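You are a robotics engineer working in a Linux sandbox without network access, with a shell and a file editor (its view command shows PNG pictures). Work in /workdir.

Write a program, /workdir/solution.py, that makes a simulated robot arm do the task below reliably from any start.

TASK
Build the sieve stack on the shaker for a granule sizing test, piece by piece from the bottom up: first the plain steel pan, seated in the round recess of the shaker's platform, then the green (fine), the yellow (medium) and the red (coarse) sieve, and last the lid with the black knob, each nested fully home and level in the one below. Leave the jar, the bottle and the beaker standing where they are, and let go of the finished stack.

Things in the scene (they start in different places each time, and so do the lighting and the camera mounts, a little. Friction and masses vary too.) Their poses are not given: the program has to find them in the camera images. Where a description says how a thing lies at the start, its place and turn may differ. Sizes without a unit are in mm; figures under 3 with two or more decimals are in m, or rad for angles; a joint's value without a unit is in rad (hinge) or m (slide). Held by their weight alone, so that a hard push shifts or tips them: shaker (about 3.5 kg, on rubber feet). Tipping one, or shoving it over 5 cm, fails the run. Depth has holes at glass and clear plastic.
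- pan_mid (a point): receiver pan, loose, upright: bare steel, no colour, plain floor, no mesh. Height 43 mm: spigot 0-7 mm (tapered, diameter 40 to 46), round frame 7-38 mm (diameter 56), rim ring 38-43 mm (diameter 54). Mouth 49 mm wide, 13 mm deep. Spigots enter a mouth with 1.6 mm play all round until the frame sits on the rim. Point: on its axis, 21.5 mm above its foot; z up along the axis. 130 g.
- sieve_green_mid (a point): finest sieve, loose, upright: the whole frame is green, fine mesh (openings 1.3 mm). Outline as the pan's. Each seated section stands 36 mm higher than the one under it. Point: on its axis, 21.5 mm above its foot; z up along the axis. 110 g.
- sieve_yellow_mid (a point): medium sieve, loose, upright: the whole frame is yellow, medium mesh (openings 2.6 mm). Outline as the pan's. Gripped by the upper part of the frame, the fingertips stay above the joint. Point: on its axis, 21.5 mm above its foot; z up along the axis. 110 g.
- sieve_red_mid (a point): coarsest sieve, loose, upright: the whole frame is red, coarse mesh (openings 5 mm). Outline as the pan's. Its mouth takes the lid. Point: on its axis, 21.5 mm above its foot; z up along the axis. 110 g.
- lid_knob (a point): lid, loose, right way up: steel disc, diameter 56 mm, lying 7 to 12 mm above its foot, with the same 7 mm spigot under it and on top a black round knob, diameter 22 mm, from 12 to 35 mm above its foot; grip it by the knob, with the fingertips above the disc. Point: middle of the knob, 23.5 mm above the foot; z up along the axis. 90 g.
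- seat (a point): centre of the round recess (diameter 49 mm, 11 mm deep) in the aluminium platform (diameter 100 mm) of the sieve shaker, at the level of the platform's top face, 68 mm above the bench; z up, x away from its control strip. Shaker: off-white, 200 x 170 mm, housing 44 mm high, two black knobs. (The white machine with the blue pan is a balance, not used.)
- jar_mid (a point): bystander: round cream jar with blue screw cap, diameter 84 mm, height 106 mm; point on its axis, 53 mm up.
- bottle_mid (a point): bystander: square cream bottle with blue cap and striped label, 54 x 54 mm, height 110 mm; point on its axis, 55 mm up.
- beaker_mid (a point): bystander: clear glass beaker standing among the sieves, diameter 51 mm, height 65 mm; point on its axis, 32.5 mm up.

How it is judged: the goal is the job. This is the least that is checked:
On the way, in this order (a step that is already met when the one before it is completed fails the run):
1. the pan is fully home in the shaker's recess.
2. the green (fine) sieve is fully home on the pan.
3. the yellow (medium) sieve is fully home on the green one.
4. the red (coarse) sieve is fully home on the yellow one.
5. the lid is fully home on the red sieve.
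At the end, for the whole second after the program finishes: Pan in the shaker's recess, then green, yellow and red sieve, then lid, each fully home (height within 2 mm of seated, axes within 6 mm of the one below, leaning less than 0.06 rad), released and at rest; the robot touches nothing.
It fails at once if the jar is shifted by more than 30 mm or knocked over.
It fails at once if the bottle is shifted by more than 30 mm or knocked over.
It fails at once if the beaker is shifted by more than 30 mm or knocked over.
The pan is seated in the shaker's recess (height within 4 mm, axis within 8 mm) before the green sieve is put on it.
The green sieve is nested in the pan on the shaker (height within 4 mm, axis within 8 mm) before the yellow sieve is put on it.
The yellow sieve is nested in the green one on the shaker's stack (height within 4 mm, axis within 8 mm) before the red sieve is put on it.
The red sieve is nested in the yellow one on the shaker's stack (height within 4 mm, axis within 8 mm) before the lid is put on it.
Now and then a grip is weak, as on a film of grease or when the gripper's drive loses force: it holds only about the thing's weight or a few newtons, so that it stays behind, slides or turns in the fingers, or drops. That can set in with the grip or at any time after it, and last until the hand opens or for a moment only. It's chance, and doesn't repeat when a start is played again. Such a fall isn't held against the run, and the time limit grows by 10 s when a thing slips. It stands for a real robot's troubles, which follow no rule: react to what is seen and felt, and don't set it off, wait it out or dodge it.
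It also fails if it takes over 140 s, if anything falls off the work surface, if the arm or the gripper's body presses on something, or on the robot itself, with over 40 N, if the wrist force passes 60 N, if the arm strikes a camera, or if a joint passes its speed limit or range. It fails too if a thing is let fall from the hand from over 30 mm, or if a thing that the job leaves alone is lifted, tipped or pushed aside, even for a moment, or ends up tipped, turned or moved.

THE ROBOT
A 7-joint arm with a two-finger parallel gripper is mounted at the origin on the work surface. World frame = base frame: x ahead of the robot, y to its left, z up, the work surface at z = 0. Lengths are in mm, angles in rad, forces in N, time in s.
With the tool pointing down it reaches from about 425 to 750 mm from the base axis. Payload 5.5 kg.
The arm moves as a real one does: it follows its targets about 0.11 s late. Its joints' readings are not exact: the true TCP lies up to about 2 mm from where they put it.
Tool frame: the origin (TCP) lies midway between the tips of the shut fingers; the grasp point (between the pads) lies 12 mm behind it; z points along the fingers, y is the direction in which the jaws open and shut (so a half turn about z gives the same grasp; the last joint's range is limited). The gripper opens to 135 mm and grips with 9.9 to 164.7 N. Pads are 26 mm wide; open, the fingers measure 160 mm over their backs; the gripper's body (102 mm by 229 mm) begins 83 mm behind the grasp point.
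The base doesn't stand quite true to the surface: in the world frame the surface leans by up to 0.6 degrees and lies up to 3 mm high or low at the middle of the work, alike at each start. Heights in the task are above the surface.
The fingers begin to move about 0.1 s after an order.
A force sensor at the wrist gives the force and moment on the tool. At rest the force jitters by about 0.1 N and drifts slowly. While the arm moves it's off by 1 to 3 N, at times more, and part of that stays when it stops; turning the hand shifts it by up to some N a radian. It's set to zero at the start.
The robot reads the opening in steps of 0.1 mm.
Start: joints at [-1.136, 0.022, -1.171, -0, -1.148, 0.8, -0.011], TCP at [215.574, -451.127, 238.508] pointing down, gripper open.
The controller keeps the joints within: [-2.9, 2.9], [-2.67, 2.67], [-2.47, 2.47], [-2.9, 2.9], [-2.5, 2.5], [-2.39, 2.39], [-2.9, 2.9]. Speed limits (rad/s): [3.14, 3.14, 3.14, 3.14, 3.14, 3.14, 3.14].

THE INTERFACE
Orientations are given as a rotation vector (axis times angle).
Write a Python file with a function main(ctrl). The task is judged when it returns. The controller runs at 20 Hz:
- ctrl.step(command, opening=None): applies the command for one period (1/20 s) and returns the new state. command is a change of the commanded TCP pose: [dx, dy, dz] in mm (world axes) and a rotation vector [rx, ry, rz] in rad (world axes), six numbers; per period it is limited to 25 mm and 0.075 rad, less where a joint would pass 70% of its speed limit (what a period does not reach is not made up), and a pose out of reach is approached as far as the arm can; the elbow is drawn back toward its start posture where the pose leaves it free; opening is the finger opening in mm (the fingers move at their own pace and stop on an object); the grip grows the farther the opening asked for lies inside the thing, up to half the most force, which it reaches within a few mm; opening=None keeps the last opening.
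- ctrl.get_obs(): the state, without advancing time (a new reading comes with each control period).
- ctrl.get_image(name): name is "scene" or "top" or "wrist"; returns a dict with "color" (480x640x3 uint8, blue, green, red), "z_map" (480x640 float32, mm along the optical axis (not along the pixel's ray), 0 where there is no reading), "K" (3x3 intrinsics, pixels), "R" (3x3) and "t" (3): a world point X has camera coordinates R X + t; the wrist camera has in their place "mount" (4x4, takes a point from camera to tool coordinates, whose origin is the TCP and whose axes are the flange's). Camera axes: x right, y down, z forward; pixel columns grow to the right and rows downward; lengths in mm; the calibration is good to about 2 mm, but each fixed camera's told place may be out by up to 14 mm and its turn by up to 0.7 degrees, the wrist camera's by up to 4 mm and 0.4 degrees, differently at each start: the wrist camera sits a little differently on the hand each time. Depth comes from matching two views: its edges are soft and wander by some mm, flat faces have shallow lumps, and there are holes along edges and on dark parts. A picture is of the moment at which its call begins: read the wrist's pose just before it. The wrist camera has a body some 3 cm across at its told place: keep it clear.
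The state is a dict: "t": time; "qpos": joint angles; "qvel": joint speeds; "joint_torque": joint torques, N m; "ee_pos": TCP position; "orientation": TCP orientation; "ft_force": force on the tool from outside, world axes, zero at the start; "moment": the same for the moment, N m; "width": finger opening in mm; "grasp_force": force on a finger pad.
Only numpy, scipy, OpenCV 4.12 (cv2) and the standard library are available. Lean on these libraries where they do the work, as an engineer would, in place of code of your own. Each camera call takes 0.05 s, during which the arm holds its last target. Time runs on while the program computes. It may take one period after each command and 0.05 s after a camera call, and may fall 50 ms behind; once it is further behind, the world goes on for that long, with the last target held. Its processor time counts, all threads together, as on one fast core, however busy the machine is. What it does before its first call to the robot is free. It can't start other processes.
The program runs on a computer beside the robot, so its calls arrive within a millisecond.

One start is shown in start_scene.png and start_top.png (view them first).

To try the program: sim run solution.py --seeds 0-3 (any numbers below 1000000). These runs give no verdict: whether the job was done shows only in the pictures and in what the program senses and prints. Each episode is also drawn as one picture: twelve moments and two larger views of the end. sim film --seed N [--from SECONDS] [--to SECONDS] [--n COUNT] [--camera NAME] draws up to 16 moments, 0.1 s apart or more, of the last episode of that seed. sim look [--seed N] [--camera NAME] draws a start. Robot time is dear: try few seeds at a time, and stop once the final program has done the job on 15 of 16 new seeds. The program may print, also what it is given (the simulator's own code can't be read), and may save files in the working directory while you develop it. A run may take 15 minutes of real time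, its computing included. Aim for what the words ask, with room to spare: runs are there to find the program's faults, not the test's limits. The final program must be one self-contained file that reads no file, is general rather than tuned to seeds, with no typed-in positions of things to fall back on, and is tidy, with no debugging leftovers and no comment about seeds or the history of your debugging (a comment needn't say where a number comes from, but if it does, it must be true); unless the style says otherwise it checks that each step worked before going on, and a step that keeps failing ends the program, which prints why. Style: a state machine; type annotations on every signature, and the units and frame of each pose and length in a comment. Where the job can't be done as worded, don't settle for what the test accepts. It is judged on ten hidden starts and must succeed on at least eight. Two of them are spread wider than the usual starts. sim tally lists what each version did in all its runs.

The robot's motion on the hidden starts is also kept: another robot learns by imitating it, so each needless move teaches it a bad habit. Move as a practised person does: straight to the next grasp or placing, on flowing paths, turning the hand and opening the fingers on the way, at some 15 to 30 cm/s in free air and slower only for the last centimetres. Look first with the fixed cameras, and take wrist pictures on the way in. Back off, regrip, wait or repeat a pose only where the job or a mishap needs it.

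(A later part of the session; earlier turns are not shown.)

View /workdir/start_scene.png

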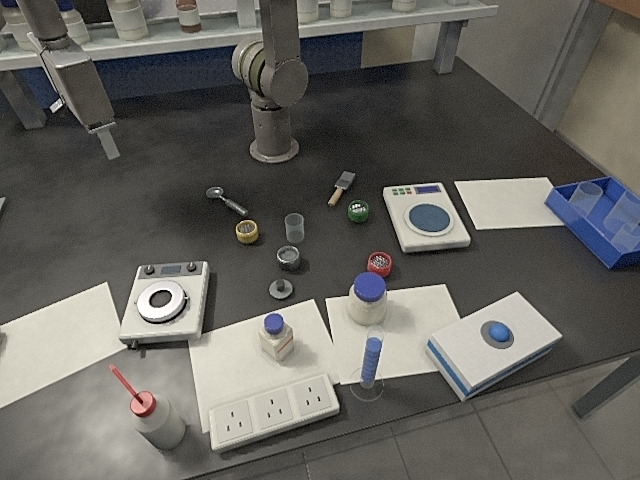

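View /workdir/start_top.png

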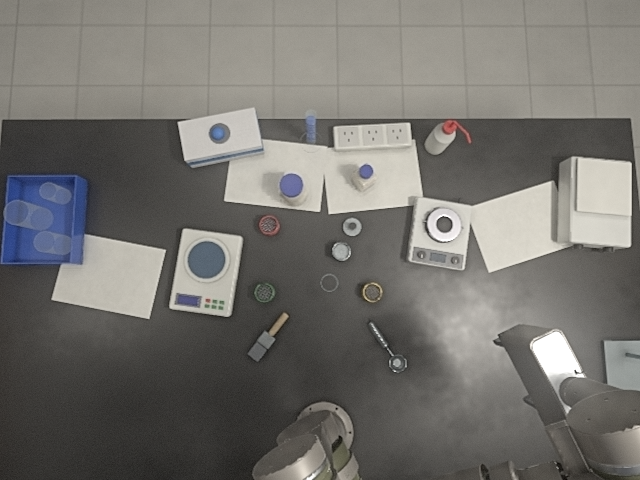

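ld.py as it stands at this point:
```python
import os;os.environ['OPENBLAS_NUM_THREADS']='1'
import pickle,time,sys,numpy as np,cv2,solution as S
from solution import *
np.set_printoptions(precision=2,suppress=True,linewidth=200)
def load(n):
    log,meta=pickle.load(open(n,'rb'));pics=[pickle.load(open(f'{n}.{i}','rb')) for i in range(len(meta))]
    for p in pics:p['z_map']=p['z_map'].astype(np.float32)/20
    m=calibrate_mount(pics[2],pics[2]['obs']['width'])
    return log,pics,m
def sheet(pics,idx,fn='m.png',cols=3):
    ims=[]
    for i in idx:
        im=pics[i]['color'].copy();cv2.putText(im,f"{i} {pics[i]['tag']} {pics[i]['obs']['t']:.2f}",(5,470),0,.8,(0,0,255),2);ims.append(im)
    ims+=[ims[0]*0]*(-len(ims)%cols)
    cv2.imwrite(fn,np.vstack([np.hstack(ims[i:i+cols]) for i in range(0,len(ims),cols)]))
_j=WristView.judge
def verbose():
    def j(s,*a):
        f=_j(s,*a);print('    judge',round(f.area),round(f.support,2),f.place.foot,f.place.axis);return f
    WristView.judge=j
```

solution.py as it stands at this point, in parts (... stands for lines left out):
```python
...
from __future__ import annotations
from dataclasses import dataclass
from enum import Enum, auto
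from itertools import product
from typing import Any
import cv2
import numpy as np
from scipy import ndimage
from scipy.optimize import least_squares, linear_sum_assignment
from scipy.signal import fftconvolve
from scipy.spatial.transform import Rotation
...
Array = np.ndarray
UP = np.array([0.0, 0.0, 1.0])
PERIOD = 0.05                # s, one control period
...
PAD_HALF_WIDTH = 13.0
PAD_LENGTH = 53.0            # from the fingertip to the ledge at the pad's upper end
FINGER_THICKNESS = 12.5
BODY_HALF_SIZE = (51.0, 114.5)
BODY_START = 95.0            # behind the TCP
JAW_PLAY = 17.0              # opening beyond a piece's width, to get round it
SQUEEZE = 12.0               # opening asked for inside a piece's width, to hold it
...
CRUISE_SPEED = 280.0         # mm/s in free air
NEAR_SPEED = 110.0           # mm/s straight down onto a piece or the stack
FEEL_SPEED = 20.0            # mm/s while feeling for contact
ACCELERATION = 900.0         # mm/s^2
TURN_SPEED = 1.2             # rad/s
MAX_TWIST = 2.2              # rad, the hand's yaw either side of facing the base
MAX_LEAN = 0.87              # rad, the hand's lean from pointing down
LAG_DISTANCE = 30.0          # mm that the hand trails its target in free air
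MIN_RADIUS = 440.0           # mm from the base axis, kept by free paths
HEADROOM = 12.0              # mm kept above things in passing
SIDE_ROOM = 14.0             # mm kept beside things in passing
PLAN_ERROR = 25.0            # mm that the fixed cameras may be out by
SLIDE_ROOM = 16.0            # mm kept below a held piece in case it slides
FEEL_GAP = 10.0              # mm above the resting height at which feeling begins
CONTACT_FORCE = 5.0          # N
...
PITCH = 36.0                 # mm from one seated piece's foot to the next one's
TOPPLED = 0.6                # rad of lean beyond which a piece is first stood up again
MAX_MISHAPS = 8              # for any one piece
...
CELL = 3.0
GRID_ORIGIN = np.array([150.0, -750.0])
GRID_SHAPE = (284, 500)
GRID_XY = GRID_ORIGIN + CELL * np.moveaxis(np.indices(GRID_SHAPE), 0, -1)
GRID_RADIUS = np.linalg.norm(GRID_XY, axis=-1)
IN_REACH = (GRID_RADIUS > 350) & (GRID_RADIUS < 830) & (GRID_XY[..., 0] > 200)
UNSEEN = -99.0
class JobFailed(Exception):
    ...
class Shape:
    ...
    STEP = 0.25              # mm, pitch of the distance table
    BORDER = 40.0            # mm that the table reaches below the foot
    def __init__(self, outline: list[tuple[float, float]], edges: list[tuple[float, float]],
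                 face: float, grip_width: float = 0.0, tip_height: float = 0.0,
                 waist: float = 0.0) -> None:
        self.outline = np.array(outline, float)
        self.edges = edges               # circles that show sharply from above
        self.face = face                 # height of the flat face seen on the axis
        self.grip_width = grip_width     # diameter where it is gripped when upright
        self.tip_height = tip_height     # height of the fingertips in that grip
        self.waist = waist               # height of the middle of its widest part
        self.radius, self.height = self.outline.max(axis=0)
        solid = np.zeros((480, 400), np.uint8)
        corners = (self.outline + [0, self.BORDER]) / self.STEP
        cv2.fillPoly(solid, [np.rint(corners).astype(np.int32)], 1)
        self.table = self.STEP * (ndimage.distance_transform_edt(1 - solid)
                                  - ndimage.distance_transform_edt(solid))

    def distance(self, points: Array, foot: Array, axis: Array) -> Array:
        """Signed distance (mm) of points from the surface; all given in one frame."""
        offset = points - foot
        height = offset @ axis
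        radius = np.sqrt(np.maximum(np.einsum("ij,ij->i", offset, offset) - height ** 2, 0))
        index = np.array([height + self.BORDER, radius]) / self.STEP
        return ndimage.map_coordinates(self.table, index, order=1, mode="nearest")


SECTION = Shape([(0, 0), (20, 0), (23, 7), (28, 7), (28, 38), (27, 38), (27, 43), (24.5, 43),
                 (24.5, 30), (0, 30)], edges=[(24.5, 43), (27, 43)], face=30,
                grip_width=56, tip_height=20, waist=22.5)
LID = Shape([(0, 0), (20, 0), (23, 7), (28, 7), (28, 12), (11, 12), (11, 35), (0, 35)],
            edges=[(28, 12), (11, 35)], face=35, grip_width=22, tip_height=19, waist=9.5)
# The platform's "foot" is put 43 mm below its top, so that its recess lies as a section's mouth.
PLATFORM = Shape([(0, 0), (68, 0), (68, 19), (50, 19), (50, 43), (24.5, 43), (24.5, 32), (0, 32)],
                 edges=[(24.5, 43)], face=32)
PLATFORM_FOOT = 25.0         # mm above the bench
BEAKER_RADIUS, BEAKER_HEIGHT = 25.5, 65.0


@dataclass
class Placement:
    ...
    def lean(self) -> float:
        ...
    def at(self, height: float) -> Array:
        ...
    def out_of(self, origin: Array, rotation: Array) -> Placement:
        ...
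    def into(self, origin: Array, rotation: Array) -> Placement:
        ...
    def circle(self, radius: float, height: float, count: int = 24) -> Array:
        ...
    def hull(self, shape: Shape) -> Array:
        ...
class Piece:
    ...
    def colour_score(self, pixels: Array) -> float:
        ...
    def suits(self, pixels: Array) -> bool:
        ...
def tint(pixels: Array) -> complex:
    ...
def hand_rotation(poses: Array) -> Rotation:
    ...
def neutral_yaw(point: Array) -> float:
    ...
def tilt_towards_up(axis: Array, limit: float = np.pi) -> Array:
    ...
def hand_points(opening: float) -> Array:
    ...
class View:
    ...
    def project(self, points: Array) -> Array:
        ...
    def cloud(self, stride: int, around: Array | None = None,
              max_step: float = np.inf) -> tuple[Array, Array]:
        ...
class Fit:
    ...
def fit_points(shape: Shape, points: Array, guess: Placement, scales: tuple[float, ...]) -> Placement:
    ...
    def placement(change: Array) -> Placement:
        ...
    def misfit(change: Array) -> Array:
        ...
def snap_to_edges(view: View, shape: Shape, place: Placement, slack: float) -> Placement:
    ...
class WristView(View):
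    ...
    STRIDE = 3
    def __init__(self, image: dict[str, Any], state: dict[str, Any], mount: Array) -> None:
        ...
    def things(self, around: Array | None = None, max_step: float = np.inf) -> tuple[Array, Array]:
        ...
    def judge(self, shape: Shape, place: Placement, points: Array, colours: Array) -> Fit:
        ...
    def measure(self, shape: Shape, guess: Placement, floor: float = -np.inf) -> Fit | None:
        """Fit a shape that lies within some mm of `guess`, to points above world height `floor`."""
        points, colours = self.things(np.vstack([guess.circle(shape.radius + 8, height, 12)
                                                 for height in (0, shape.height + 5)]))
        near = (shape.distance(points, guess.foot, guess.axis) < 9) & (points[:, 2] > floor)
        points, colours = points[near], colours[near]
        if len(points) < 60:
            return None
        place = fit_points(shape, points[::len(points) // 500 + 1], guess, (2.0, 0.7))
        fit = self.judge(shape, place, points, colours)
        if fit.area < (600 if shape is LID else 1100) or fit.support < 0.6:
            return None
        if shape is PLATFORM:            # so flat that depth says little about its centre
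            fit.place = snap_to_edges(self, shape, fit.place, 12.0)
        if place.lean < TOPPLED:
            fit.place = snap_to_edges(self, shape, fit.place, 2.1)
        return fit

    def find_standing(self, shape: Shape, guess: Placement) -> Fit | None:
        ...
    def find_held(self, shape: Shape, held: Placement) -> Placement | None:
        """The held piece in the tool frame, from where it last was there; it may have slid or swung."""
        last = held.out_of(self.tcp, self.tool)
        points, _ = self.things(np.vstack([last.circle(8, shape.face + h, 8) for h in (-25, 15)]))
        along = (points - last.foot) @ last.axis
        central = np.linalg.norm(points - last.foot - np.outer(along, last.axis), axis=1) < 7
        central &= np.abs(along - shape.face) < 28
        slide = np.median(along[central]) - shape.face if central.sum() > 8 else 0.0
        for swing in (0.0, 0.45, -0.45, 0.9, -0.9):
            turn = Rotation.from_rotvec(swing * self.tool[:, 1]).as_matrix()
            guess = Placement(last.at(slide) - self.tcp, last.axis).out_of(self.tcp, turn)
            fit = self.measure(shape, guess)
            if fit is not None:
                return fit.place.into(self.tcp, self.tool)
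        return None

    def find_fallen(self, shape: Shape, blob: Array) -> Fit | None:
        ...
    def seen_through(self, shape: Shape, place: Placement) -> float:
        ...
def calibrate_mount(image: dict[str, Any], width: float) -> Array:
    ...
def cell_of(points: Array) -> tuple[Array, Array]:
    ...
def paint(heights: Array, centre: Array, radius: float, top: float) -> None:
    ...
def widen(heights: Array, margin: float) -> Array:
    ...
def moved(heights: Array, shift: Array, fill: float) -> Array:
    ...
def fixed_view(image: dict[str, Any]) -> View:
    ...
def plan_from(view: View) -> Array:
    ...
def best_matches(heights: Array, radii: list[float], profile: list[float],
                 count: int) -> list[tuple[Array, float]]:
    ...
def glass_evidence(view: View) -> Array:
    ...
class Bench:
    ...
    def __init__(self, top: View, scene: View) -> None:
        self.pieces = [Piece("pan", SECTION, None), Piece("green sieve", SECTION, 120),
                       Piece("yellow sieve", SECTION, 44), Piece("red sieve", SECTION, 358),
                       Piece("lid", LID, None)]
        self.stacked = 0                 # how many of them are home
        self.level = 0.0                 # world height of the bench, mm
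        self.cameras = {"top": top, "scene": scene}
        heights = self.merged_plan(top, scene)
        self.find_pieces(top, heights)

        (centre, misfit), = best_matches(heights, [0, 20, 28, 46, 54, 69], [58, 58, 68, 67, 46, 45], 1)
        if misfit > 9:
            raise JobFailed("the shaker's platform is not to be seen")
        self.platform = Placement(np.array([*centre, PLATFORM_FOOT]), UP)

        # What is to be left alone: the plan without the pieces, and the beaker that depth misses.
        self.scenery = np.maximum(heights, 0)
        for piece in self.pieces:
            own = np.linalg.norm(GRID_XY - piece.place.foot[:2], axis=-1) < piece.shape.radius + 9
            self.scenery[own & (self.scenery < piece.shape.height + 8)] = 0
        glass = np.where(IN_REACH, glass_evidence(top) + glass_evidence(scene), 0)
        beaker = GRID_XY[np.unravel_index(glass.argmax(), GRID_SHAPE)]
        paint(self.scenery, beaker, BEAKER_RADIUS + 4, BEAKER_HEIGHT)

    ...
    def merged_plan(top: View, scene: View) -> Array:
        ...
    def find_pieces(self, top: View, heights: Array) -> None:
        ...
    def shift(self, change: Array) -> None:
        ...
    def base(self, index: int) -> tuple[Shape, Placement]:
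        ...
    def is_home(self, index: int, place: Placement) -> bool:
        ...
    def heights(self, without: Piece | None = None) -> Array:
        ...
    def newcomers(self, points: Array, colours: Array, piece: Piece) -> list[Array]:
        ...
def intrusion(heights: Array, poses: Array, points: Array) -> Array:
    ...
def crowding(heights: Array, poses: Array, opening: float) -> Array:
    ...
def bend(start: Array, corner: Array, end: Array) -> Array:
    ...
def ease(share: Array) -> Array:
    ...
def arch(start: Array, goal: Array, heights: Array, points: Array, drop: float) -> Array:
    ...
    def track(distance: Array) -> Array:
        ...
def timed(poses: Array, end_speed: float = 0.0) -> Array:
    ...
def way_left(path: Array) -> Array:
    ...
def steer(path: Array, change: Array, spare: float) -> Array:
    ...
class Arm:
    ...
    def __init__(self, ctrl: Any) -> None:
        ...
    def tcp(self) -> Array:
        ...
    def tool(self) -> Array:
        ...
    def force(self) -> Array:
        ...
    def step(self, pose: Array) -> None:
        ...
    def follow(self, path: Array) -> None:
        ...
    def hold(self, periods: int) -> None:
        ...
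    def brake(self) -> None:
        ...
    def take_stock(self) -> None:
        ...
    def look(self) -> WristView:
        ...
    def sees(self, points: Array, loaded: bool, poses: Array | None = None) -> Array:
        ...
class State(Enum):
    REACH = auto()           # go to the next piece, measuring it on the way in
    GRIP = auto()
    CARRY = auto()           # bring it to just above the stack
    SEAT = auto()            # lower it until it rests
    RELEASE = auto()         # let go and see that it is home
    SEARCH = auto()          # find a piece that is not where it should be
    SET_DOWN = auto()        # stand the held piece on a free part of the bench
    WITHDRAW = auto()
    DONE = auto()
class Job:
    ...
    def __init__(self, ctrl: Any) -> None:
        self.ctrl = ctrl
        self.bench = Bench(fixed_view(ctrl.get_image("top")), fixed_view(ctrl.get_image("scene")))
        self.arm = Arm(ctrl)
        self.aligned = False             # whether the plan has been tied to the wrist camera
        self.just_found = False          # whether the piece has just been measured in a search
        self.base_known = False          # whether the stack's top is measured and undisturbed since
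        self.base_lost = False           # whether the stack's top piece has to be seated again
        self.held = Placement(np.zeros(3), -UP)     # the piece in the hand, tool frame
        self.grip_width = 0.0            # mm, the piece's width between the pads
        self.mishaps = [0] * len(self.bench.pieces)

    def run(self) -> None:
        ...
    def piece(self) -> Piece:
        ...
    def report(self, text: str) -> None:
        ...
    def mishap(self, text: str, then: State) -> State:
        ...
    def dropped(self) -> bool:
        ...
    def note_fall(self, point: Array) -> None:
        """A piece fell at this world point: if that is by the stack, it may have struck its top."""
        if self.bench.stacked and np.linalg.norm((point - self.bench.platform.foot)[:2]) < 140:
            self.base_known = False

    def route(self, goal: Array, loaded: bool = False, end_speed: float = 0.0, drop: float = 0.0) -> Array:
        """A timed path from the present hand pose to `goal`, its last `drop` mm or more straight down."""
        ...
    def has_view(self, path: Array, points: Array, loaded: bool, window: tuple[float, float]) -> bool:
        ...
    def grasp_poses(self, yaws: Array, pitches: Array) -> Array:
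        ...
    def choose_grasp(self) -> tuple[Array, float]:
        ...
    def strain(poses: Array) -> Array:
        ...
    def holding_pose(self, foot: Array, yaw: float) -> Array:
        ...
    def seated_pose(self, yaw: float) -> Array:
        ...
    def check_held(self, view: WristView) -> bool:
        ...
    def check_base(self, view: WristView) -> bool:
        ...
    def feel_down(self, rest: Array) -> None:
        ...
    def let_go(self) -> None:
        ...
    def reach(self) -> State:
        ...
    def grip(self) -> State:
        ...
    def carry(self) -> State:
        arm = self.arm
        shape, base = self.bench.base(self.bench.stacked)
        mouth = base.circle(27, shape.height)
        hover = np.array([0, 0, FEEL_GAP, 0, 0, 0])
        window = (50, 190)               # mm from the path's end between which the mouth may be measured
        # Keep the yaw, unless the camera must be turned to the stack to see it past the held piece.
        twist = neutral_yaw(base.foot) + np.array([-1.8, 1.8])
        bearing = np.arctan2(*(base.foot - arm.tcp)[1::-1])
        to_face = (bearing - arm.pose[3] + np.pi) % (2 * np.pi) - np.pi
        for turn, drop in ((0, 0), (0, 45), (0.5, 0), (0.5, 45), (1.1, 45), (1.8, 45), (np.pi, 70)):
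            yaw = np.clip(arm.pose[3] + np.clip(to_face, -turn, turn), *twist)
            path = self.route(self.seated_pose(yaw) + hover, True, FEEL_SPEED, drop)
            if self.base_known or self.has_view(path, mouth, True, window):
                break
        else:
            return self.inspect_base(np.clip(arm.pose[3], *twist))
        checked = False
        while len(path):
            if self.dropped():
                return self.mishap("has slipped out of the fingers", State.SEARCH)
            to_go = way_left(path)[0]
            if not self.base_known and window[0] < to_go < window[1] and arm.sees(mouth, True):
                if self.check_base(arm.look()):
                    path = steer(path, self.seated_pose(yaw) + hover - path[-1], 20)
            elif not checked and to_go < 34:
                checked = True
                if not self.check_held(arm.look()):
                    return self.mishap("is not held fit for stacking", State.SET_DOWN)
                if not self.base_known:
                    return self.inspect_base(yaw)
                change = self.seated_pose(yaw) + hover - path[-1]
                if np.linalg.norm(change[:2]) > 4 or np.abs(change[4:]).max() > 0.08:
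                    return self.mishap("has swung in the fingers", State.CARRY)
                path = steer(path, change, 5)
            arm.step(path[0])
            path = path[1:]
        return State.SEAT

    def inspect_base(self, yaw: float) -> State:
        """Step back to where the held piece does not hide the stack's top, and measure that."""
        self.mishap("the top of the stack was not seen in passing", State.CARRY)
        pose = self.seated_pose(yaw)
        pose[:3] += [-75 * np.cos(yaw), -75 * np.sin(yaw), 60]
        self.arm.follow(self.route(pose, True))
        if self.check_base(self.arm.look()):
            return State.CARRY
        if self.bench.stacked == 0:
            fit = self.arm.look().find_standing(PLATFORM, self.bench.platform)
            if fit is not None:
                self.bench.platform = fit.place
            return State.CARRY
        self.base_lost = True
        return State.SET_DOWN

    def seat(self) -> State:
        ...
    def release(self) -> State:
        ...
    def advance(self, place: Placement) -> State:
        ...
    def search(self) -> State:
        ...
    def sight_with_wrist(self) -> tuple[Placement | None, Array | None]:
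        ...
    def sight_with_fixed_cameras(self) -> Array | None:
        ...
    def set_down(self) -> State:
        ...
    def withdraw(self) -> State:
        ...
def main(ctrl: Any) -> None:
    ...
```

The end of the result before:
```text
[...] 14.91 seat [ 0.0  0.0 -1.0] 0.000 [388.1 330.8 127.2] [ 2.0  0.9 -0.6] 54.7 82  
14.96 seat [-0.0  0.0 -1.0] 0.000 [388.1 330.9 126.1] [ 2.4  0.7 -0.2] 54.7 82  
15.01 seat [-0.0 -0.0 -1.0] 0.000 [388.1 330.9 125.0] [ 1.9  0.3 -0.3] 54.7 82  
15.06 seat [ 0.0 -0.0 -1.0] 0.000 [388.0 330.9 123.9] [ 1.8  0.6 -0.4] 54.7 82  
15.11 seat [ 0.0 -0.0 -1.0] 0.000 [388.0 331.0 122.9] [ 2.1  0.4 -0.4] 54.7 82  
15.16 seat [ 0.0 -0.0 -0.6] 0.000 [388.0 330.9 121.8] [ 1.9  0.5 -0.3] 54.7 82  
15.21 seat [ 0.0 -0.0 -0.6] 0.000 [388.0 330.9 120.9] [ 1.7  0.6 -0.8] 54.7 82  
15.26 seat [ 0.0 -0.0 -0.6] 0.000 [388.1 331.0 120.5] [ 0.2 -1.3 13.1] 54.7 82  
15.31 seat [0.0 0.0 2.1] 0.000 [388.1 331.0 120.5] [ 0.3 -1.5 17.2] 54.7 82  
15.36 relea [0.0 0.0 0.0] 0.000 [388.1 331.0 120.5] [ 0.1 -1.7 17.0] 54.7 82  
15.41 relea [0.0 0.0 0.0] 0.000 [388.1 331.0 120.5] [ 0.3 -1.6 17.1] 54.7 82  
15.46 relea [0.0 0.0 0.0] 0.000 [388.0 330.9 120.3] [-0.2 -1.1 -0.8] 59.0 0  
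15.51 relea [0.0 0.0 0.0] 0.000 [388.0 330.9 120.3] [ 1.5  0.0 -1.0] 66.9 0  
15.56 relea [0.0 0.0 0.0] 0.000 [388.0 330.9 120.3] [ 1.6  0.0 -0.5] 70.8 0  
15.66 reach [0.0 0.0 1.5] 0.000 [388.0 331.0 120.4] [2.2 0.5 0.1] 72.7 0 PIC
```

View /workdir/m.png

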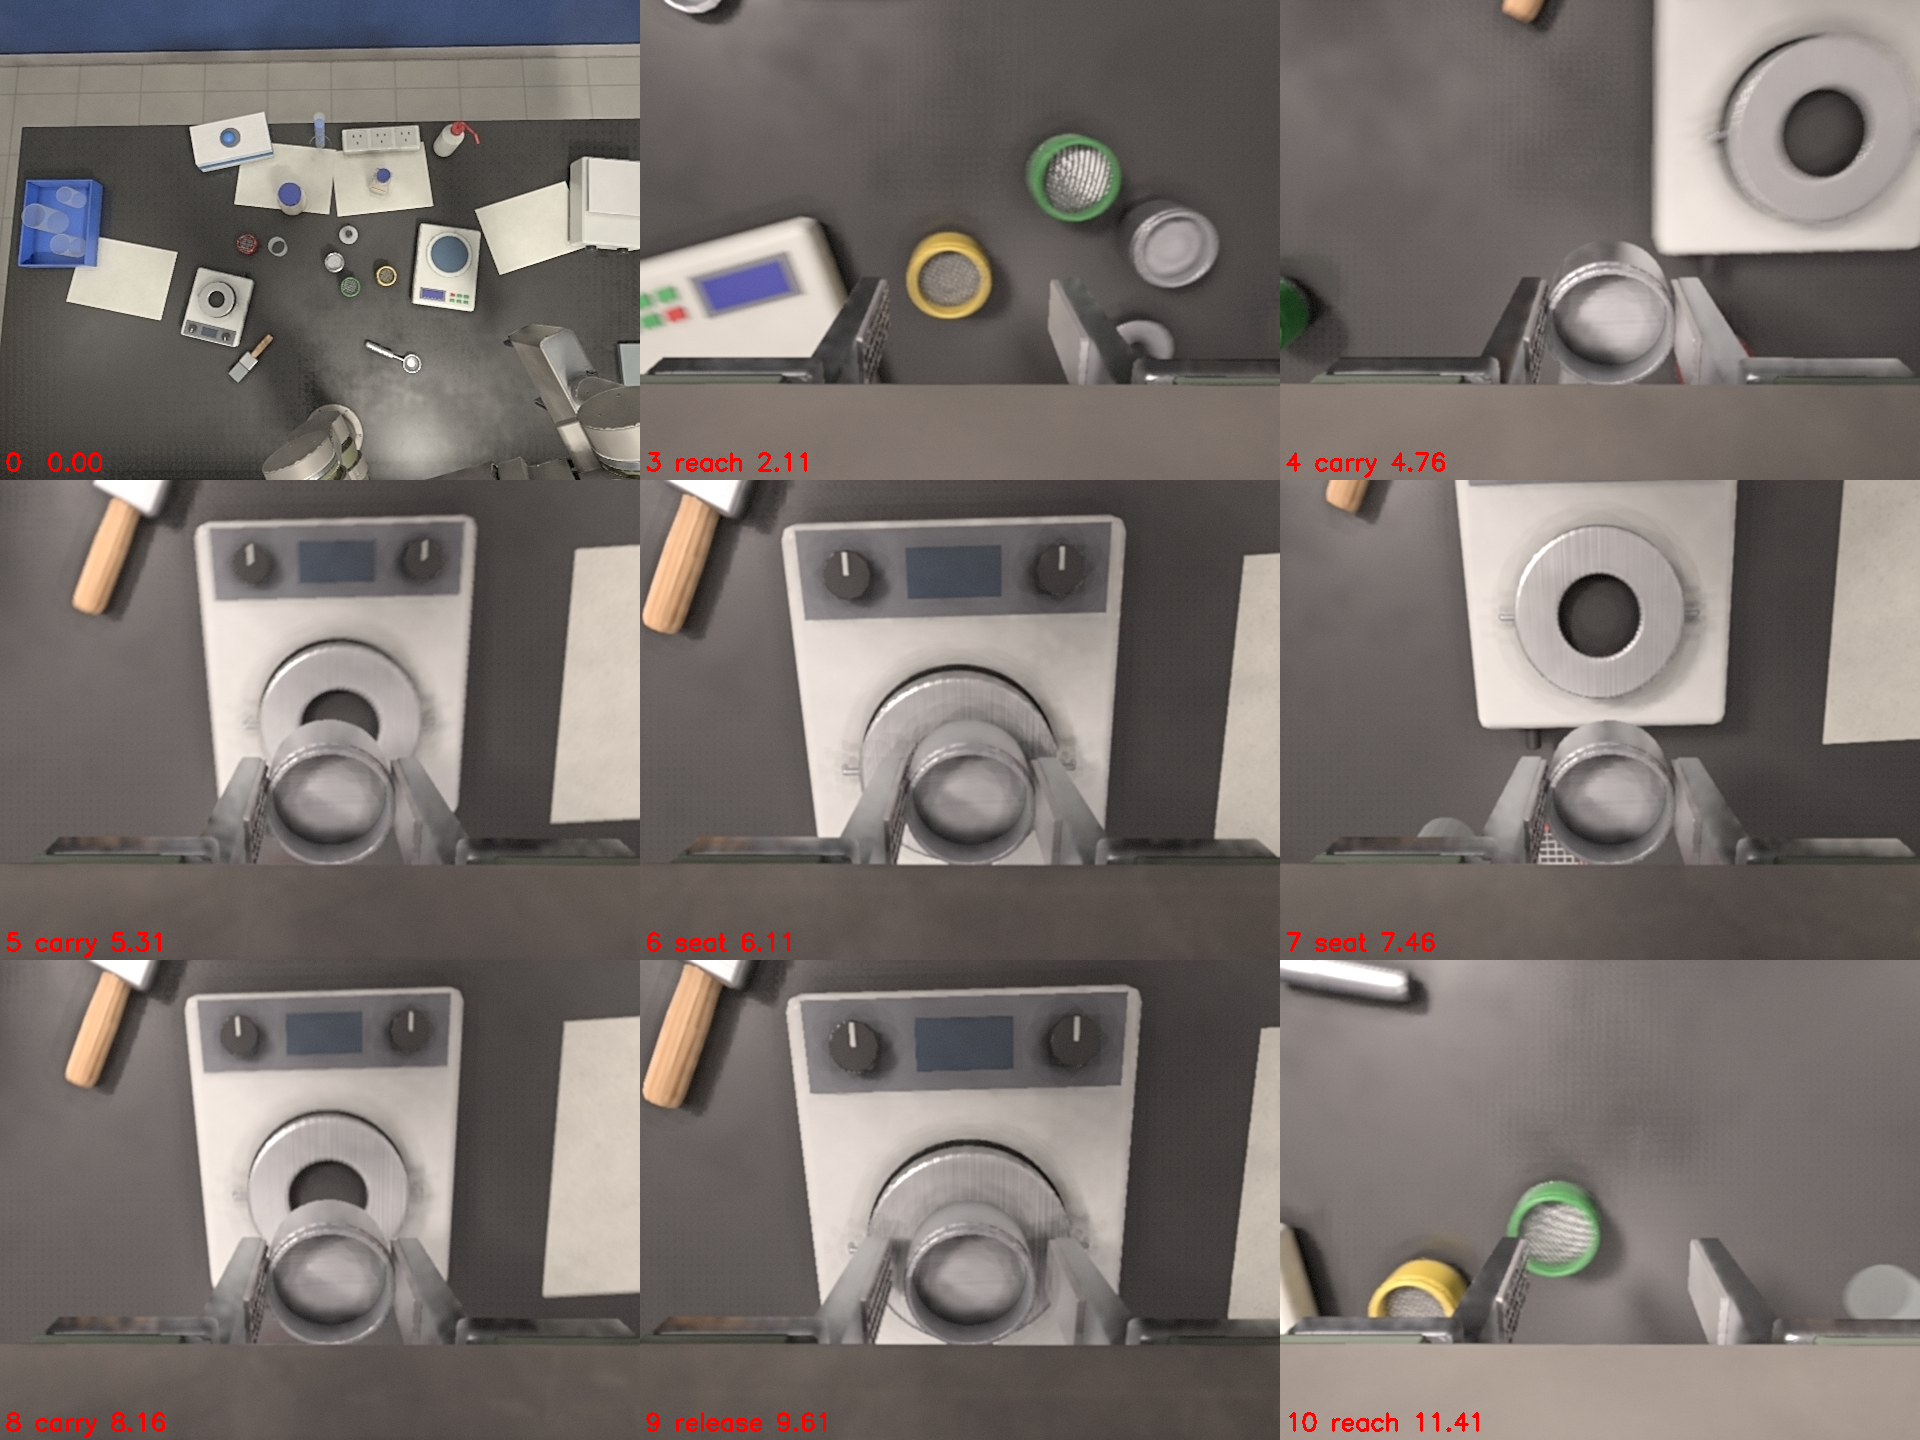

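```bash
cd /workdir; cat > t6.py <<'E'
from ld import *
import glob
E0=[];E1={}
crops=[]
for n in sorted(glob.glob('data/r*.pkl')):
    log,pics,m=load(n);top=fixed_view(pics[0]);b=Bench(top,fixed_view(pics[1]))
    truth=[]
    for p in b.pieces:
        fs=[WristView(im,im['obs'],m).find_standing(p.shape,p.place) for im in pics if im['tag']=='reach']
        f=max([f for f in fs if f],key=lambda f:f.area);truth.append(f.place.foot[:2])
    rel=[im for im in pics if im['tag']=='release'];o=rel[0]['obs'];truth.append(o['ee_pos'][:2]);truth=np.array(truth)
    items=[(p.shape,p.place) for p in b.pieces]+[(PLATFORM,b.platform)]
    e=np.array([pl.foot[:2] for s,pl in items])-truth;e-=np.median(e,0);E0.append(np.linalg.norm(e,axis=1))
    for name,ed in (('own',None),('28',[(28,38)]),('27.5',[(27.5,40)]),('22+28',[(22,40),(28,40)])):
      for sl in ((8,),(8,5),(6,)):
        est=[]
        for s,pl in items:
            keep=s.edges
            if ed and s is SECTION:s.edges=ed
            for k in sl:pl=snap_to_edges(top,s,pl,k)
            s.edges=keep;est.append(pl.foot[:2])
        e=np.array(est)-truth;e-=np.median(e,0);E1.setdefault((name,sl),[]).append(np.linalg.norm(e,axis=1))
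    if '694694515' in n:
        for i,im in enumerate(pics):
            if im['tag'] in('release','carry') and 9<im['obs']['t']<23:
                v=WristView(im,im['obs'],m);h=v.find_held(SECTION,Placement(np.array([0,0,21.]),-UP));w=h.out_of(v.tcp,v.tool);print(i,im['tag'],h.foot,w.foot)
                c=v.colour.copy()
                for r,z in SECTION.edges:
                    for q in v.project(w.circle(r,z,24)):c[int(round(q[1])),int(round(q[0]))]=(255,0,255)
                crops.append(cv2.resize(c[225:395,235:415],None,fx=3,fy=3,interpolation=0))
print(np.array(E0),np.mean(E0))
for k,v in E1.items():print(k,np.mean(v).round(2),np.max(v,0))
cv2.imwrite('m.png',np.hstack(crops[:3]))
E
python3 t6.py
```

View /workdir/m.png

```text
9 release [ 0.04 -0.21 21.3 ] [386.31 330.8   63.5 ]
11 carry [ 0.85  0.47 20.77] [391.59 308.95 155.87]
12 release [-1.87 -0.78 20.44] [389.63 329.72  99.9 ]
14 carry [ 0.62  0.46 20.86] [394.01 307.75 192.62]
15 release [ 0.28  0.65 20.55] [390.4  330.36 135.82]
[[0.23 0.4  3.54 3.57 1.16 3.09]
 [2.45 7.17 2.87 2.   1.08 1.35]
 [2.71 2.37 1.87 4.58 2.39 2.83]
 [9.66 1.78 5.71 2.92 3.54 3.34]
 [4.01 2.02 5.75 1.49 1.49 3.53]
 [1.45 0.84 0.36 1.29 3.7  2.31]] 2.8021234648744486
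('own', (8,)) 2.24 [5.17 2.57 3.64 5.95 2.96 4.24]
('own', (8, 5)) 2.23 [4.55 2.86 3.57 5.6  2.77 3.42]
('own', (6,)) 2.12 [5.37 1.94 4.03 3.4  3.19 3.79]
('28', (8,)) 1.53 [3.06 2.92 3.98 1.23 3.06 3.96]
('28', (8, 5)) 1.71 [2.87 3.06 7.33 1.06 2.68 3.92]
('28', (6,)) 1.6 [3.01 3.39 6.32 1.36 2.87 3.64]
('27.5', (8,)) 1.76 [2.76 3.05 4.24 3.94 2.96 4.03]
('27.5', (8, 5)) 1.78 [3.13 2.35 5.53 2.77 2.48 4.46]
('27.5', (6,)) 1.93 [5.7  1.95 7.63 2.91 2.52 4.37]
('22+28', (8,)) 1.52 [2.93 3.16 2.98 2.5  2.96 3.91]
('22+28', (8, 5)) 1.49 [4.85 3.1  3.29 0.87 2.18 3.87]
('22+28', (6,)) 1.49 [3.56 3.27 3.14 1.23 2.17 3.76]
```

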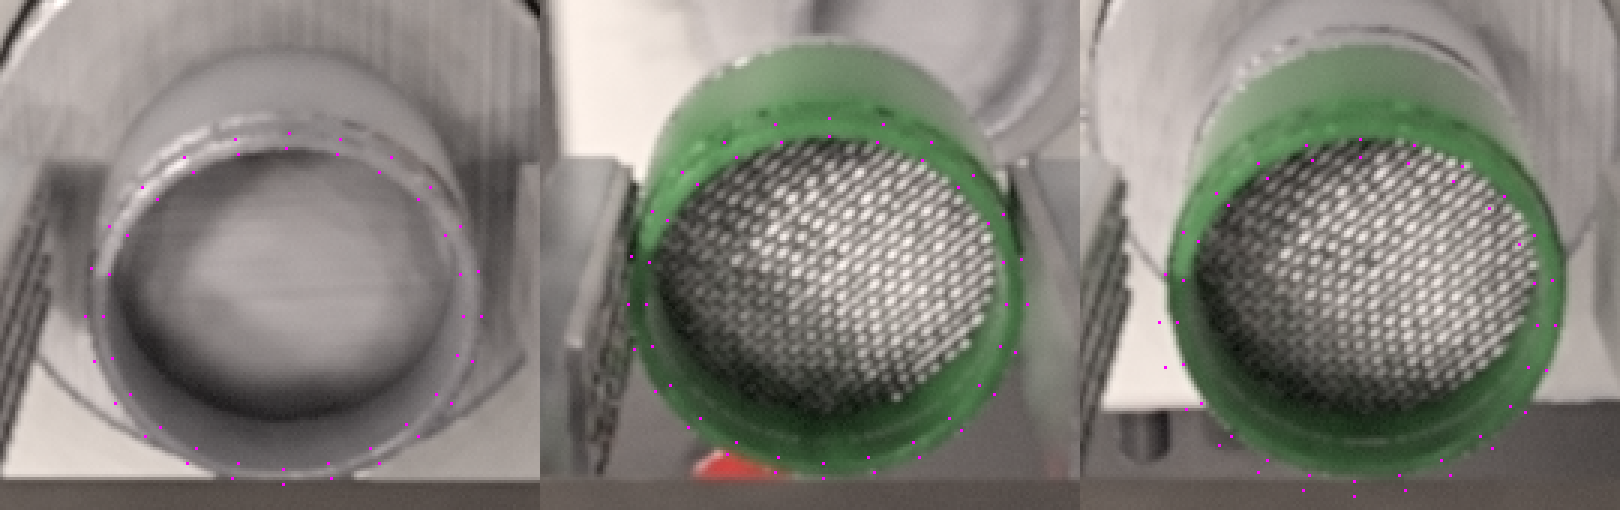

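```bash
cd /workdir; cat > t7.py <<'E'
from ld import *
import glob
def snap2(view,shape,place,slack,edges,gap,blur=0,sat=60,cut=0.2):
    to=view.centre-place.at(shape.height);to-=place.axis*(to@place.axis);to/=np.linalg.norm(to)
    I=[];O=[]
    for r,h,side in edges:
        rad=place.circle(1,0,64)-place.foot;rad=rad[side*(rad@to)>-cut]
        I.append(place.at(h)+(r-gap)*rad);O.append(place.at(h)+(r+gap)*rad)
    inner,outer=view.project(np.vstack(I)),view.project(np.vstack(O))
    steps=np.linspace(-slack,slack,15);shifts=np.array(list(product(steps,steps)))@np.linalg.svd(place.axis[None])[2][1:]
    top=place.at(shape.height);slide=(view.project(top+shifts)-view.project(top))[:,None]
    c=cv2.GaussianBlur(view.colour,(0,0),blur) if blur else view.colour
    a,b=(cv2.remap(c,r+slide,None,1,borderMode=1).astype(np.float32) for r in(inner,outer))
    return Placement(place.foot+shifts[np.tanh(np.linalg.norm(a-b,axis=2)/sat).mean(1).argmax()],place.axis)
old=S.snap_to_edges;S.snap_to_edges=lambda v,s,p,k:p
V={'icp':lambda v,p:p,'old':lambda v,p:old(v,SECTION,p,2.1),'old1.4':lambda v,p:old(v,SECTION,p,1.4)}
for ro in (27,27.5):
  for bl in (0,1.2):
    for cut in (0,.3):V[f'side{ro},{bl},{cut}']=lambda v,p,ro=ro,bl=bl,cut=cut:snap2(v,SECTION,p,2.1,[(24.5,43,1),(ro,43,-1)],.6,bl,60,cut)
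res={k:[] for k in V};lid={0:[],1:[]}
for n in sorted(glob.glob('data/r*.pkl')):
    log,pics,m=load(n)
    for i,im in enumerate(pics):
        if im['tag']=='release':
            vs=[WristView(q,q['obs'],m) for q in (pics[i-1],im)]
            sh=SECTION if im['obs']['width']>50 else LID
            hs=[v.find_held(sh,Placement(np.array([0,0,21.]),-UP)) for v in vs]
            ws=[h.out_of(v.tcp,v.tool) for v,h in zip(vs,hs)]
            if sh is LID:
                for k in lid:lid[k].append([(old(v,LID,w,2.1) if k else w).into(v.tcp,v.tool).at(12)[:2] for v,w in zip(vs,ws)])
                continue
            for k,f in V.items():res[k].append([f(v,w).into(v.tcp,v.tool).at(43)[:2] for v,w in zip(vs,ws)])
for k,r in [*res.items(),*lid.items()]:
    r=np.array(r);d=r[:,1]-r[:,0];print(k,'mean',r[:,0].mean(0),'y sd',r[:,0,1].std().round(2),'diff',d.mean(0),d.std(0),abs(d).max(0))
E
python3 t7.py
```

```text
icp mean [-0.66  0.32] y sd 0.19 diff [0.12 0.07] [0.1  0.18] [0.35 0.48]
old mean [-0.07  0.47] y sd 0.16 diff [-0.09 -0.04] [0.63 0.28] [2.78 1.23]
old1.4 mean [-0.15  0.42] y sd 0.15 diff [0.08 0.05] [0.22 0.14] [0.88 0.27]
side27,0,0 mean [0.55 0.54] y sd 0.63 diff [-0.31  0.04] [0.89 0.75] [2.31 2.19]
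side27,0,0.3 mean [0.1  0.43] y sd 0.24 diff [0.06 0.04] [0.3 0.2] [1.11 0.52]
side27,1.2,0 mean [0.52 0.57] y sd 0.53 diff [-0.06 -0.07] [0.76 0.69] [2.31 2.19]
side27,1.2,0.3 mean [0.38 0.52] y sd 0.34 diff [-0.03  0.01] [0.82 0.58] [2.31 2.49]
side27.5,0,0 mean [0.6  0.36] y sd 0.7 diff [0.04 0.22] [0.53 0.73] [1.55 2.43]
side27.5,0,0.3 mean [0.68 0.44] y sd 0.4 diff [-0.18  0.09] [0.69 0.63] [2.31 2.46]
side27.5,1.2,0 mean [0.67 0.58] y sd 0.62 diff [0.   0.09] [0.46 0.9 ] [1.49 2.64]
side27.5,1.2,0.3 mean [0.65 0.46] y sd 0.42 diff [-0.13  0.08] [0.67 0.59] [2.31 2.43]
0 mean [-1.16  0.26] y sd 0.21 diff [-0.07 -0.05] [0.13 0.39] [0.24 0.63]
1 mean [0.44 0.41] y sd 0.21 diff [-0.1  -0.18] [0.18 0.22] [0.34 0.47]
```

```bash
cd /workdir; cat > p6.py <<'E'
exec(open('P.py').read())
R('''                 face: float, grip_width: float = 0.0, tip_height: float = 0.0,
                 waist: float = 0.0) -> None:''','''                 slacks: tuple[float, ...], face: float, grip_width: float = 0.0,
                 tip_height: float = 0.0, waist: float = 0.0) -> None:''')
R("        self.face = face ","        self.slacks = slacks             # how far to seek them in a wrist picture, coarse to fine\n        self.face = face ")
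R("edges=[(24.5, 43), (27, 43)], face=30,","edges=[(22, 40), (28, 40)], slacks=(), face=30,")
R("edges=[(28, 12), (11, 35)], face=35, grip_width=22, tip_height=19, waist=9.5)","edges=[(28, 12), (11, 35)], slacks=(2.1,), face=35,\n            grip_width=22, tip_height=19, waist=9.5)")
R("edges=[(24.5, 43)], face=32","edges=[(24.5, 43)], slacks=(18, 7, 2.1), face=32")
B("        if shape is PLATFORM:","        return fit\n",'''        for slack in shape.slacks if place.lean < TOPPLED else ():
            fit.place = snap_to_edges(self, shape, fit.place, slack)
''')
R('''piece.shape.height + 8)] = 0
''','''piece.shape.height + 8)] = 0
            piece.place = snap_to_edges(top, piece.shape, piece.place, 8)
''')
R('''            return self.inspect_base(np.clip(arm.pose[3], *twist))''','''            return self.inspect_base(np.clip(arm.pose[3], *twist), "hides the stack's top all the way")''')
R("return self.inspect_base(yaw)",'''return self.inspect_base(yaw, "the stack's top was not seen in passing")''')
R("def inspect_base(self, yaw: float)","def inspect_base(self, yaw: float, why: str)")
R('''self.mishap("the top of the stack was not seen in passing", State.CARRY)''','self.mishap(why, State.CARRY)')
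R('''        self.base_known = False
        self.mishap("did not go home", State.CARRY)
        return self.inspect_base(arm.pose[3]) if fit_to_stack else State.SET_DOWN
''','''        self.base_known = False
        if not fit_to_stack:
            return self.mishap("has turned in the fingers", State.SET_DOWN)
        return self.inspect_base(arm.pose[3], "did not go home")
''')
W()
E
python3 p6.py; cat > t8.py <<'E'
from ld import *
import glob
rng=np.random.default_rng(0)
for n in sorted(glob.glob('data/r*.pkl')):
    log,pics,m=load(n);im=[p for p in pics if p['tag']=='carry'][0];v=WristView(im,im['obs'],m)
    r=[p for p in pics if p['tag']=='release'][0];w=WristView(r,r['obs'],m);c=w.measure(SECTION,Placement(w.tcp-[0,0,21],UP)).place.foot-36*UP
    o=[]
    for a in np.arange(12)*np.pi/6:
        f=v.measure(PLATFORM,Placement(c+[14*np.cos(a),14*np.sin(a),rng.uniform(-3,3)],UP));o.append(f.place.at(43)-c-43*UP if f else [np.nan]*3)
    print(np.mean(o,0),np.ptp(o,axis=0))
E
python3 t8.py
cat > drop.txt <<'E'

PLAN=[(2,62),(3,70),(4,62),(4,72),(4,80),(4,55)]
def HOOK(s,op):
    j=s.job
    if j and s.tag=='carry' and PLAN and s.c.get_obs()['t']-s.t0>.9:
        k=j.bench.stacked
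        if k==PLAN[0][0] and np.linalg.norm((j.arm.tcp-j.bench.platform.foot)[:2])<PLAN[0][1]+25:
            del PLAN[0];s.drop=3;s.arm_w=j.grip_width;print('   INJECT drop',k,np.round(j.arm.tcp))
    if getattr(s,'drop',0):
        s.drop-=1;return s.arm_w+6
    return op
E
python3 mkdev.py drop.txt; rm data/r*; sim run dev.py --seeds 16-18
```

```text
[0.71 0.48 1.2 ] [0.3  0.27 0.17]
[ 0.63  1.08 -0.66] [0.26 0.27 0.33]
[ 0.75 -0.82  0.28] [0.19 0.26 0.14]
[-1.48  2.67  0.95] [1.68 5.09 0.17]
[-0.18  0.03  1.73] [0.15 0.36 0.26]
[-0.18 -0.45 -0.26] [0.26 0.18 0.29]
seed 16: ran (65.11 s, 0.96 s of it while the program computed)
  peaks (forces smoothed over 0.04 s; joint_speed as a share of its limit): {'wrist_N': 17.36, 'joint_speed': 0.69}
  printed:
         steer [ 9.8 14.2  1.4] to go 153
         steer [ 2.3 -5.2  1.3] to go 116
      7.3 s  pan: home
     12.5 s  green sieve: home
       INJECT drop 2 [ 413. -366.  186.]
     16.0 s  yellow sieve: is not held fit for stacking
     18.8 s  yellow sieve: found at [ 476. -132.    2.] mm, leaning 0.00 rad
     23.1 s  yellow sieve: home
       INJECT drop 3 [ 434. -355.  222.]
     27.8 s  red sieve: is not held fit for stacking
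     30.9 s  red sieve: found at [608. -23.  45.] mm, leaning 3.13 rad
     36.8 s  red sieve: set down on the bench
     38.2 s  red sieve: is to be picked up afresh
     38.9 s  red sieve: found at [507. -88.  30.] mm, leaning 1.57 rad
     43.8 s  red sieve: set down on the bench
     45.2 s  red sieve: is to be picked up afresh
     45.9 s  red sieve: found at [ 462. -120.    2.] mm, leaning 0.01 rad
     50.2 s  red sieve: home
       INJECT drop 4 [ 462. -370.  278.]
       INJECT drop 4 [ 457. -382.  281.]
       INJECT drop 4 [ 452. -395.  284.]
       INJECT drop 4 [ 447. -408.  286.]
     56.4 s  lid: is not held fit for stacking
     58.8 s  lid: found at [ 499. -223.    2.] mm, leaning 0.01 rad
     63.0 s  lid: home
    The sieve stack is built.
       weak [(15.87, 0), (27.67, 0), (56.26, 0)]
    data/r24784047.pkl
seed 17: ran (54.16 s, 0.71 s of it while the program computed)
  peaks (forces smoothed over 0.04 s; joint_speed as a share of its limit): {'wrist_N': 15.19, 'joint_speed': 0.39}
  printed:
         steer [ 15.2 -12.2   1.8] to go 146
      6.5 s  pan: home
     13.2 s  green sieve: home
       INJECT drop 2 [580. 272. 183.]
     16.7 s  yellow sieve: is not held fit for stacking
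     19.1 s  yellow sieve: found at [788. 138.   1.] mm, leaning 0.02 rad
       off [ 0.   0.4 -0.4] lean 0.005 held [ 0.4  0.4 18.9] moved on release [1.4 1.  0.5]
     25.3 s  yellow sieve: home
       INJECT drop 3 [513. 257. 227.]
     30.0 s  red sieve: is not held fit for stacking
     32.6 s  red sieve: found at [505.  69.   2.] mm, leaning 0.01 rad
     38.0 s  red sieve: home
         steer [-6.4 -9.7  0.3] to go 42
       INJECT drop 4 [521. 262. 259.]
       INJECT drop 4 [523. 273. 266.]
       INJECT drop 4 [526. 285. 272.]
       INJECT drop 4 [528. 297. 278.]
     42.5 s  lid: is not held fit for stacking
     44.9 s  lid: found at [538. 222.   2.] mm, leaning 0.00 rad
     48.0 s  lid: hides the stack's top all the way
     52.0 s  lid: home
    The sieve stack is built.
       weak [(16.57, 0), (29.89, 0), (42.35, 0)]
    data/r1435828.pkl
seed 18: ran (48.4 s, 0.65 s of it while the program computed)
  peaks (forces smoothed over 0.04 s; joint_speed as a share of its limit): {'wrist_N': 13.67, 'joint_speed': 0.33}
  printed:
         steer [-3.9 -5.5  1.7] to go 152
      7.2 s  pan: home
     12.3 s  green sieve: home
       INJECT drop 2 [ 518. -232.  200.]
     16.9 s  yellow sieve: is not held fit for stacking
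     17.6 s  yellow sieve: found at [ 495. -286.  143.] mm, leaning 0.06 rad
     18.7 s  yellow sieve: hides the stack's top all the way
     21.7 s  yellow sieve: home
       INJECT drop 3 [ 490. -216.  204.]
     25.4 s  red sieve: has slipped out of the fingers
     26.1 s  red sieve: found at [505. -66.   2.] mm, leaning 0.01 rad
     31.2 s  red sieve: home
     34.7 s  lid: has slipped out of the fingers
     35.4 s  lid: found at [541. 180.   2.] mm, leaning 0.00 rad
       INJECT drop 4 [ 500. -229.  265.]
       INJECT drop 4 [ 498. -242.  270.]
       INJECT drop 4 [ 497. -255.  275.]
       INJECT drop 4 [ 496. -268.  279.]
     38.7 s  lid: is not held fit for stacking
     41.8 s  lid: found at [537.  22.   2.] mm, leaning 0.00 rad
     46.3 s  lid: home
    The sieve stack is built.
       weak [(3.97, 65), (4.02, 40), (16.77, 0), (25.16, 0), (34.44, 62), (34.49, 12), (38.64, 0)]
    data/r15872805.pkl
seed 16 drawn, picture: /workdir/pics/film_26_16.png
seed 17 drawn, picture: /workdir/pics/film_26_17.png
seed 18 drawn, picture: /workdir/pics/film_26_18.png
3 run
```

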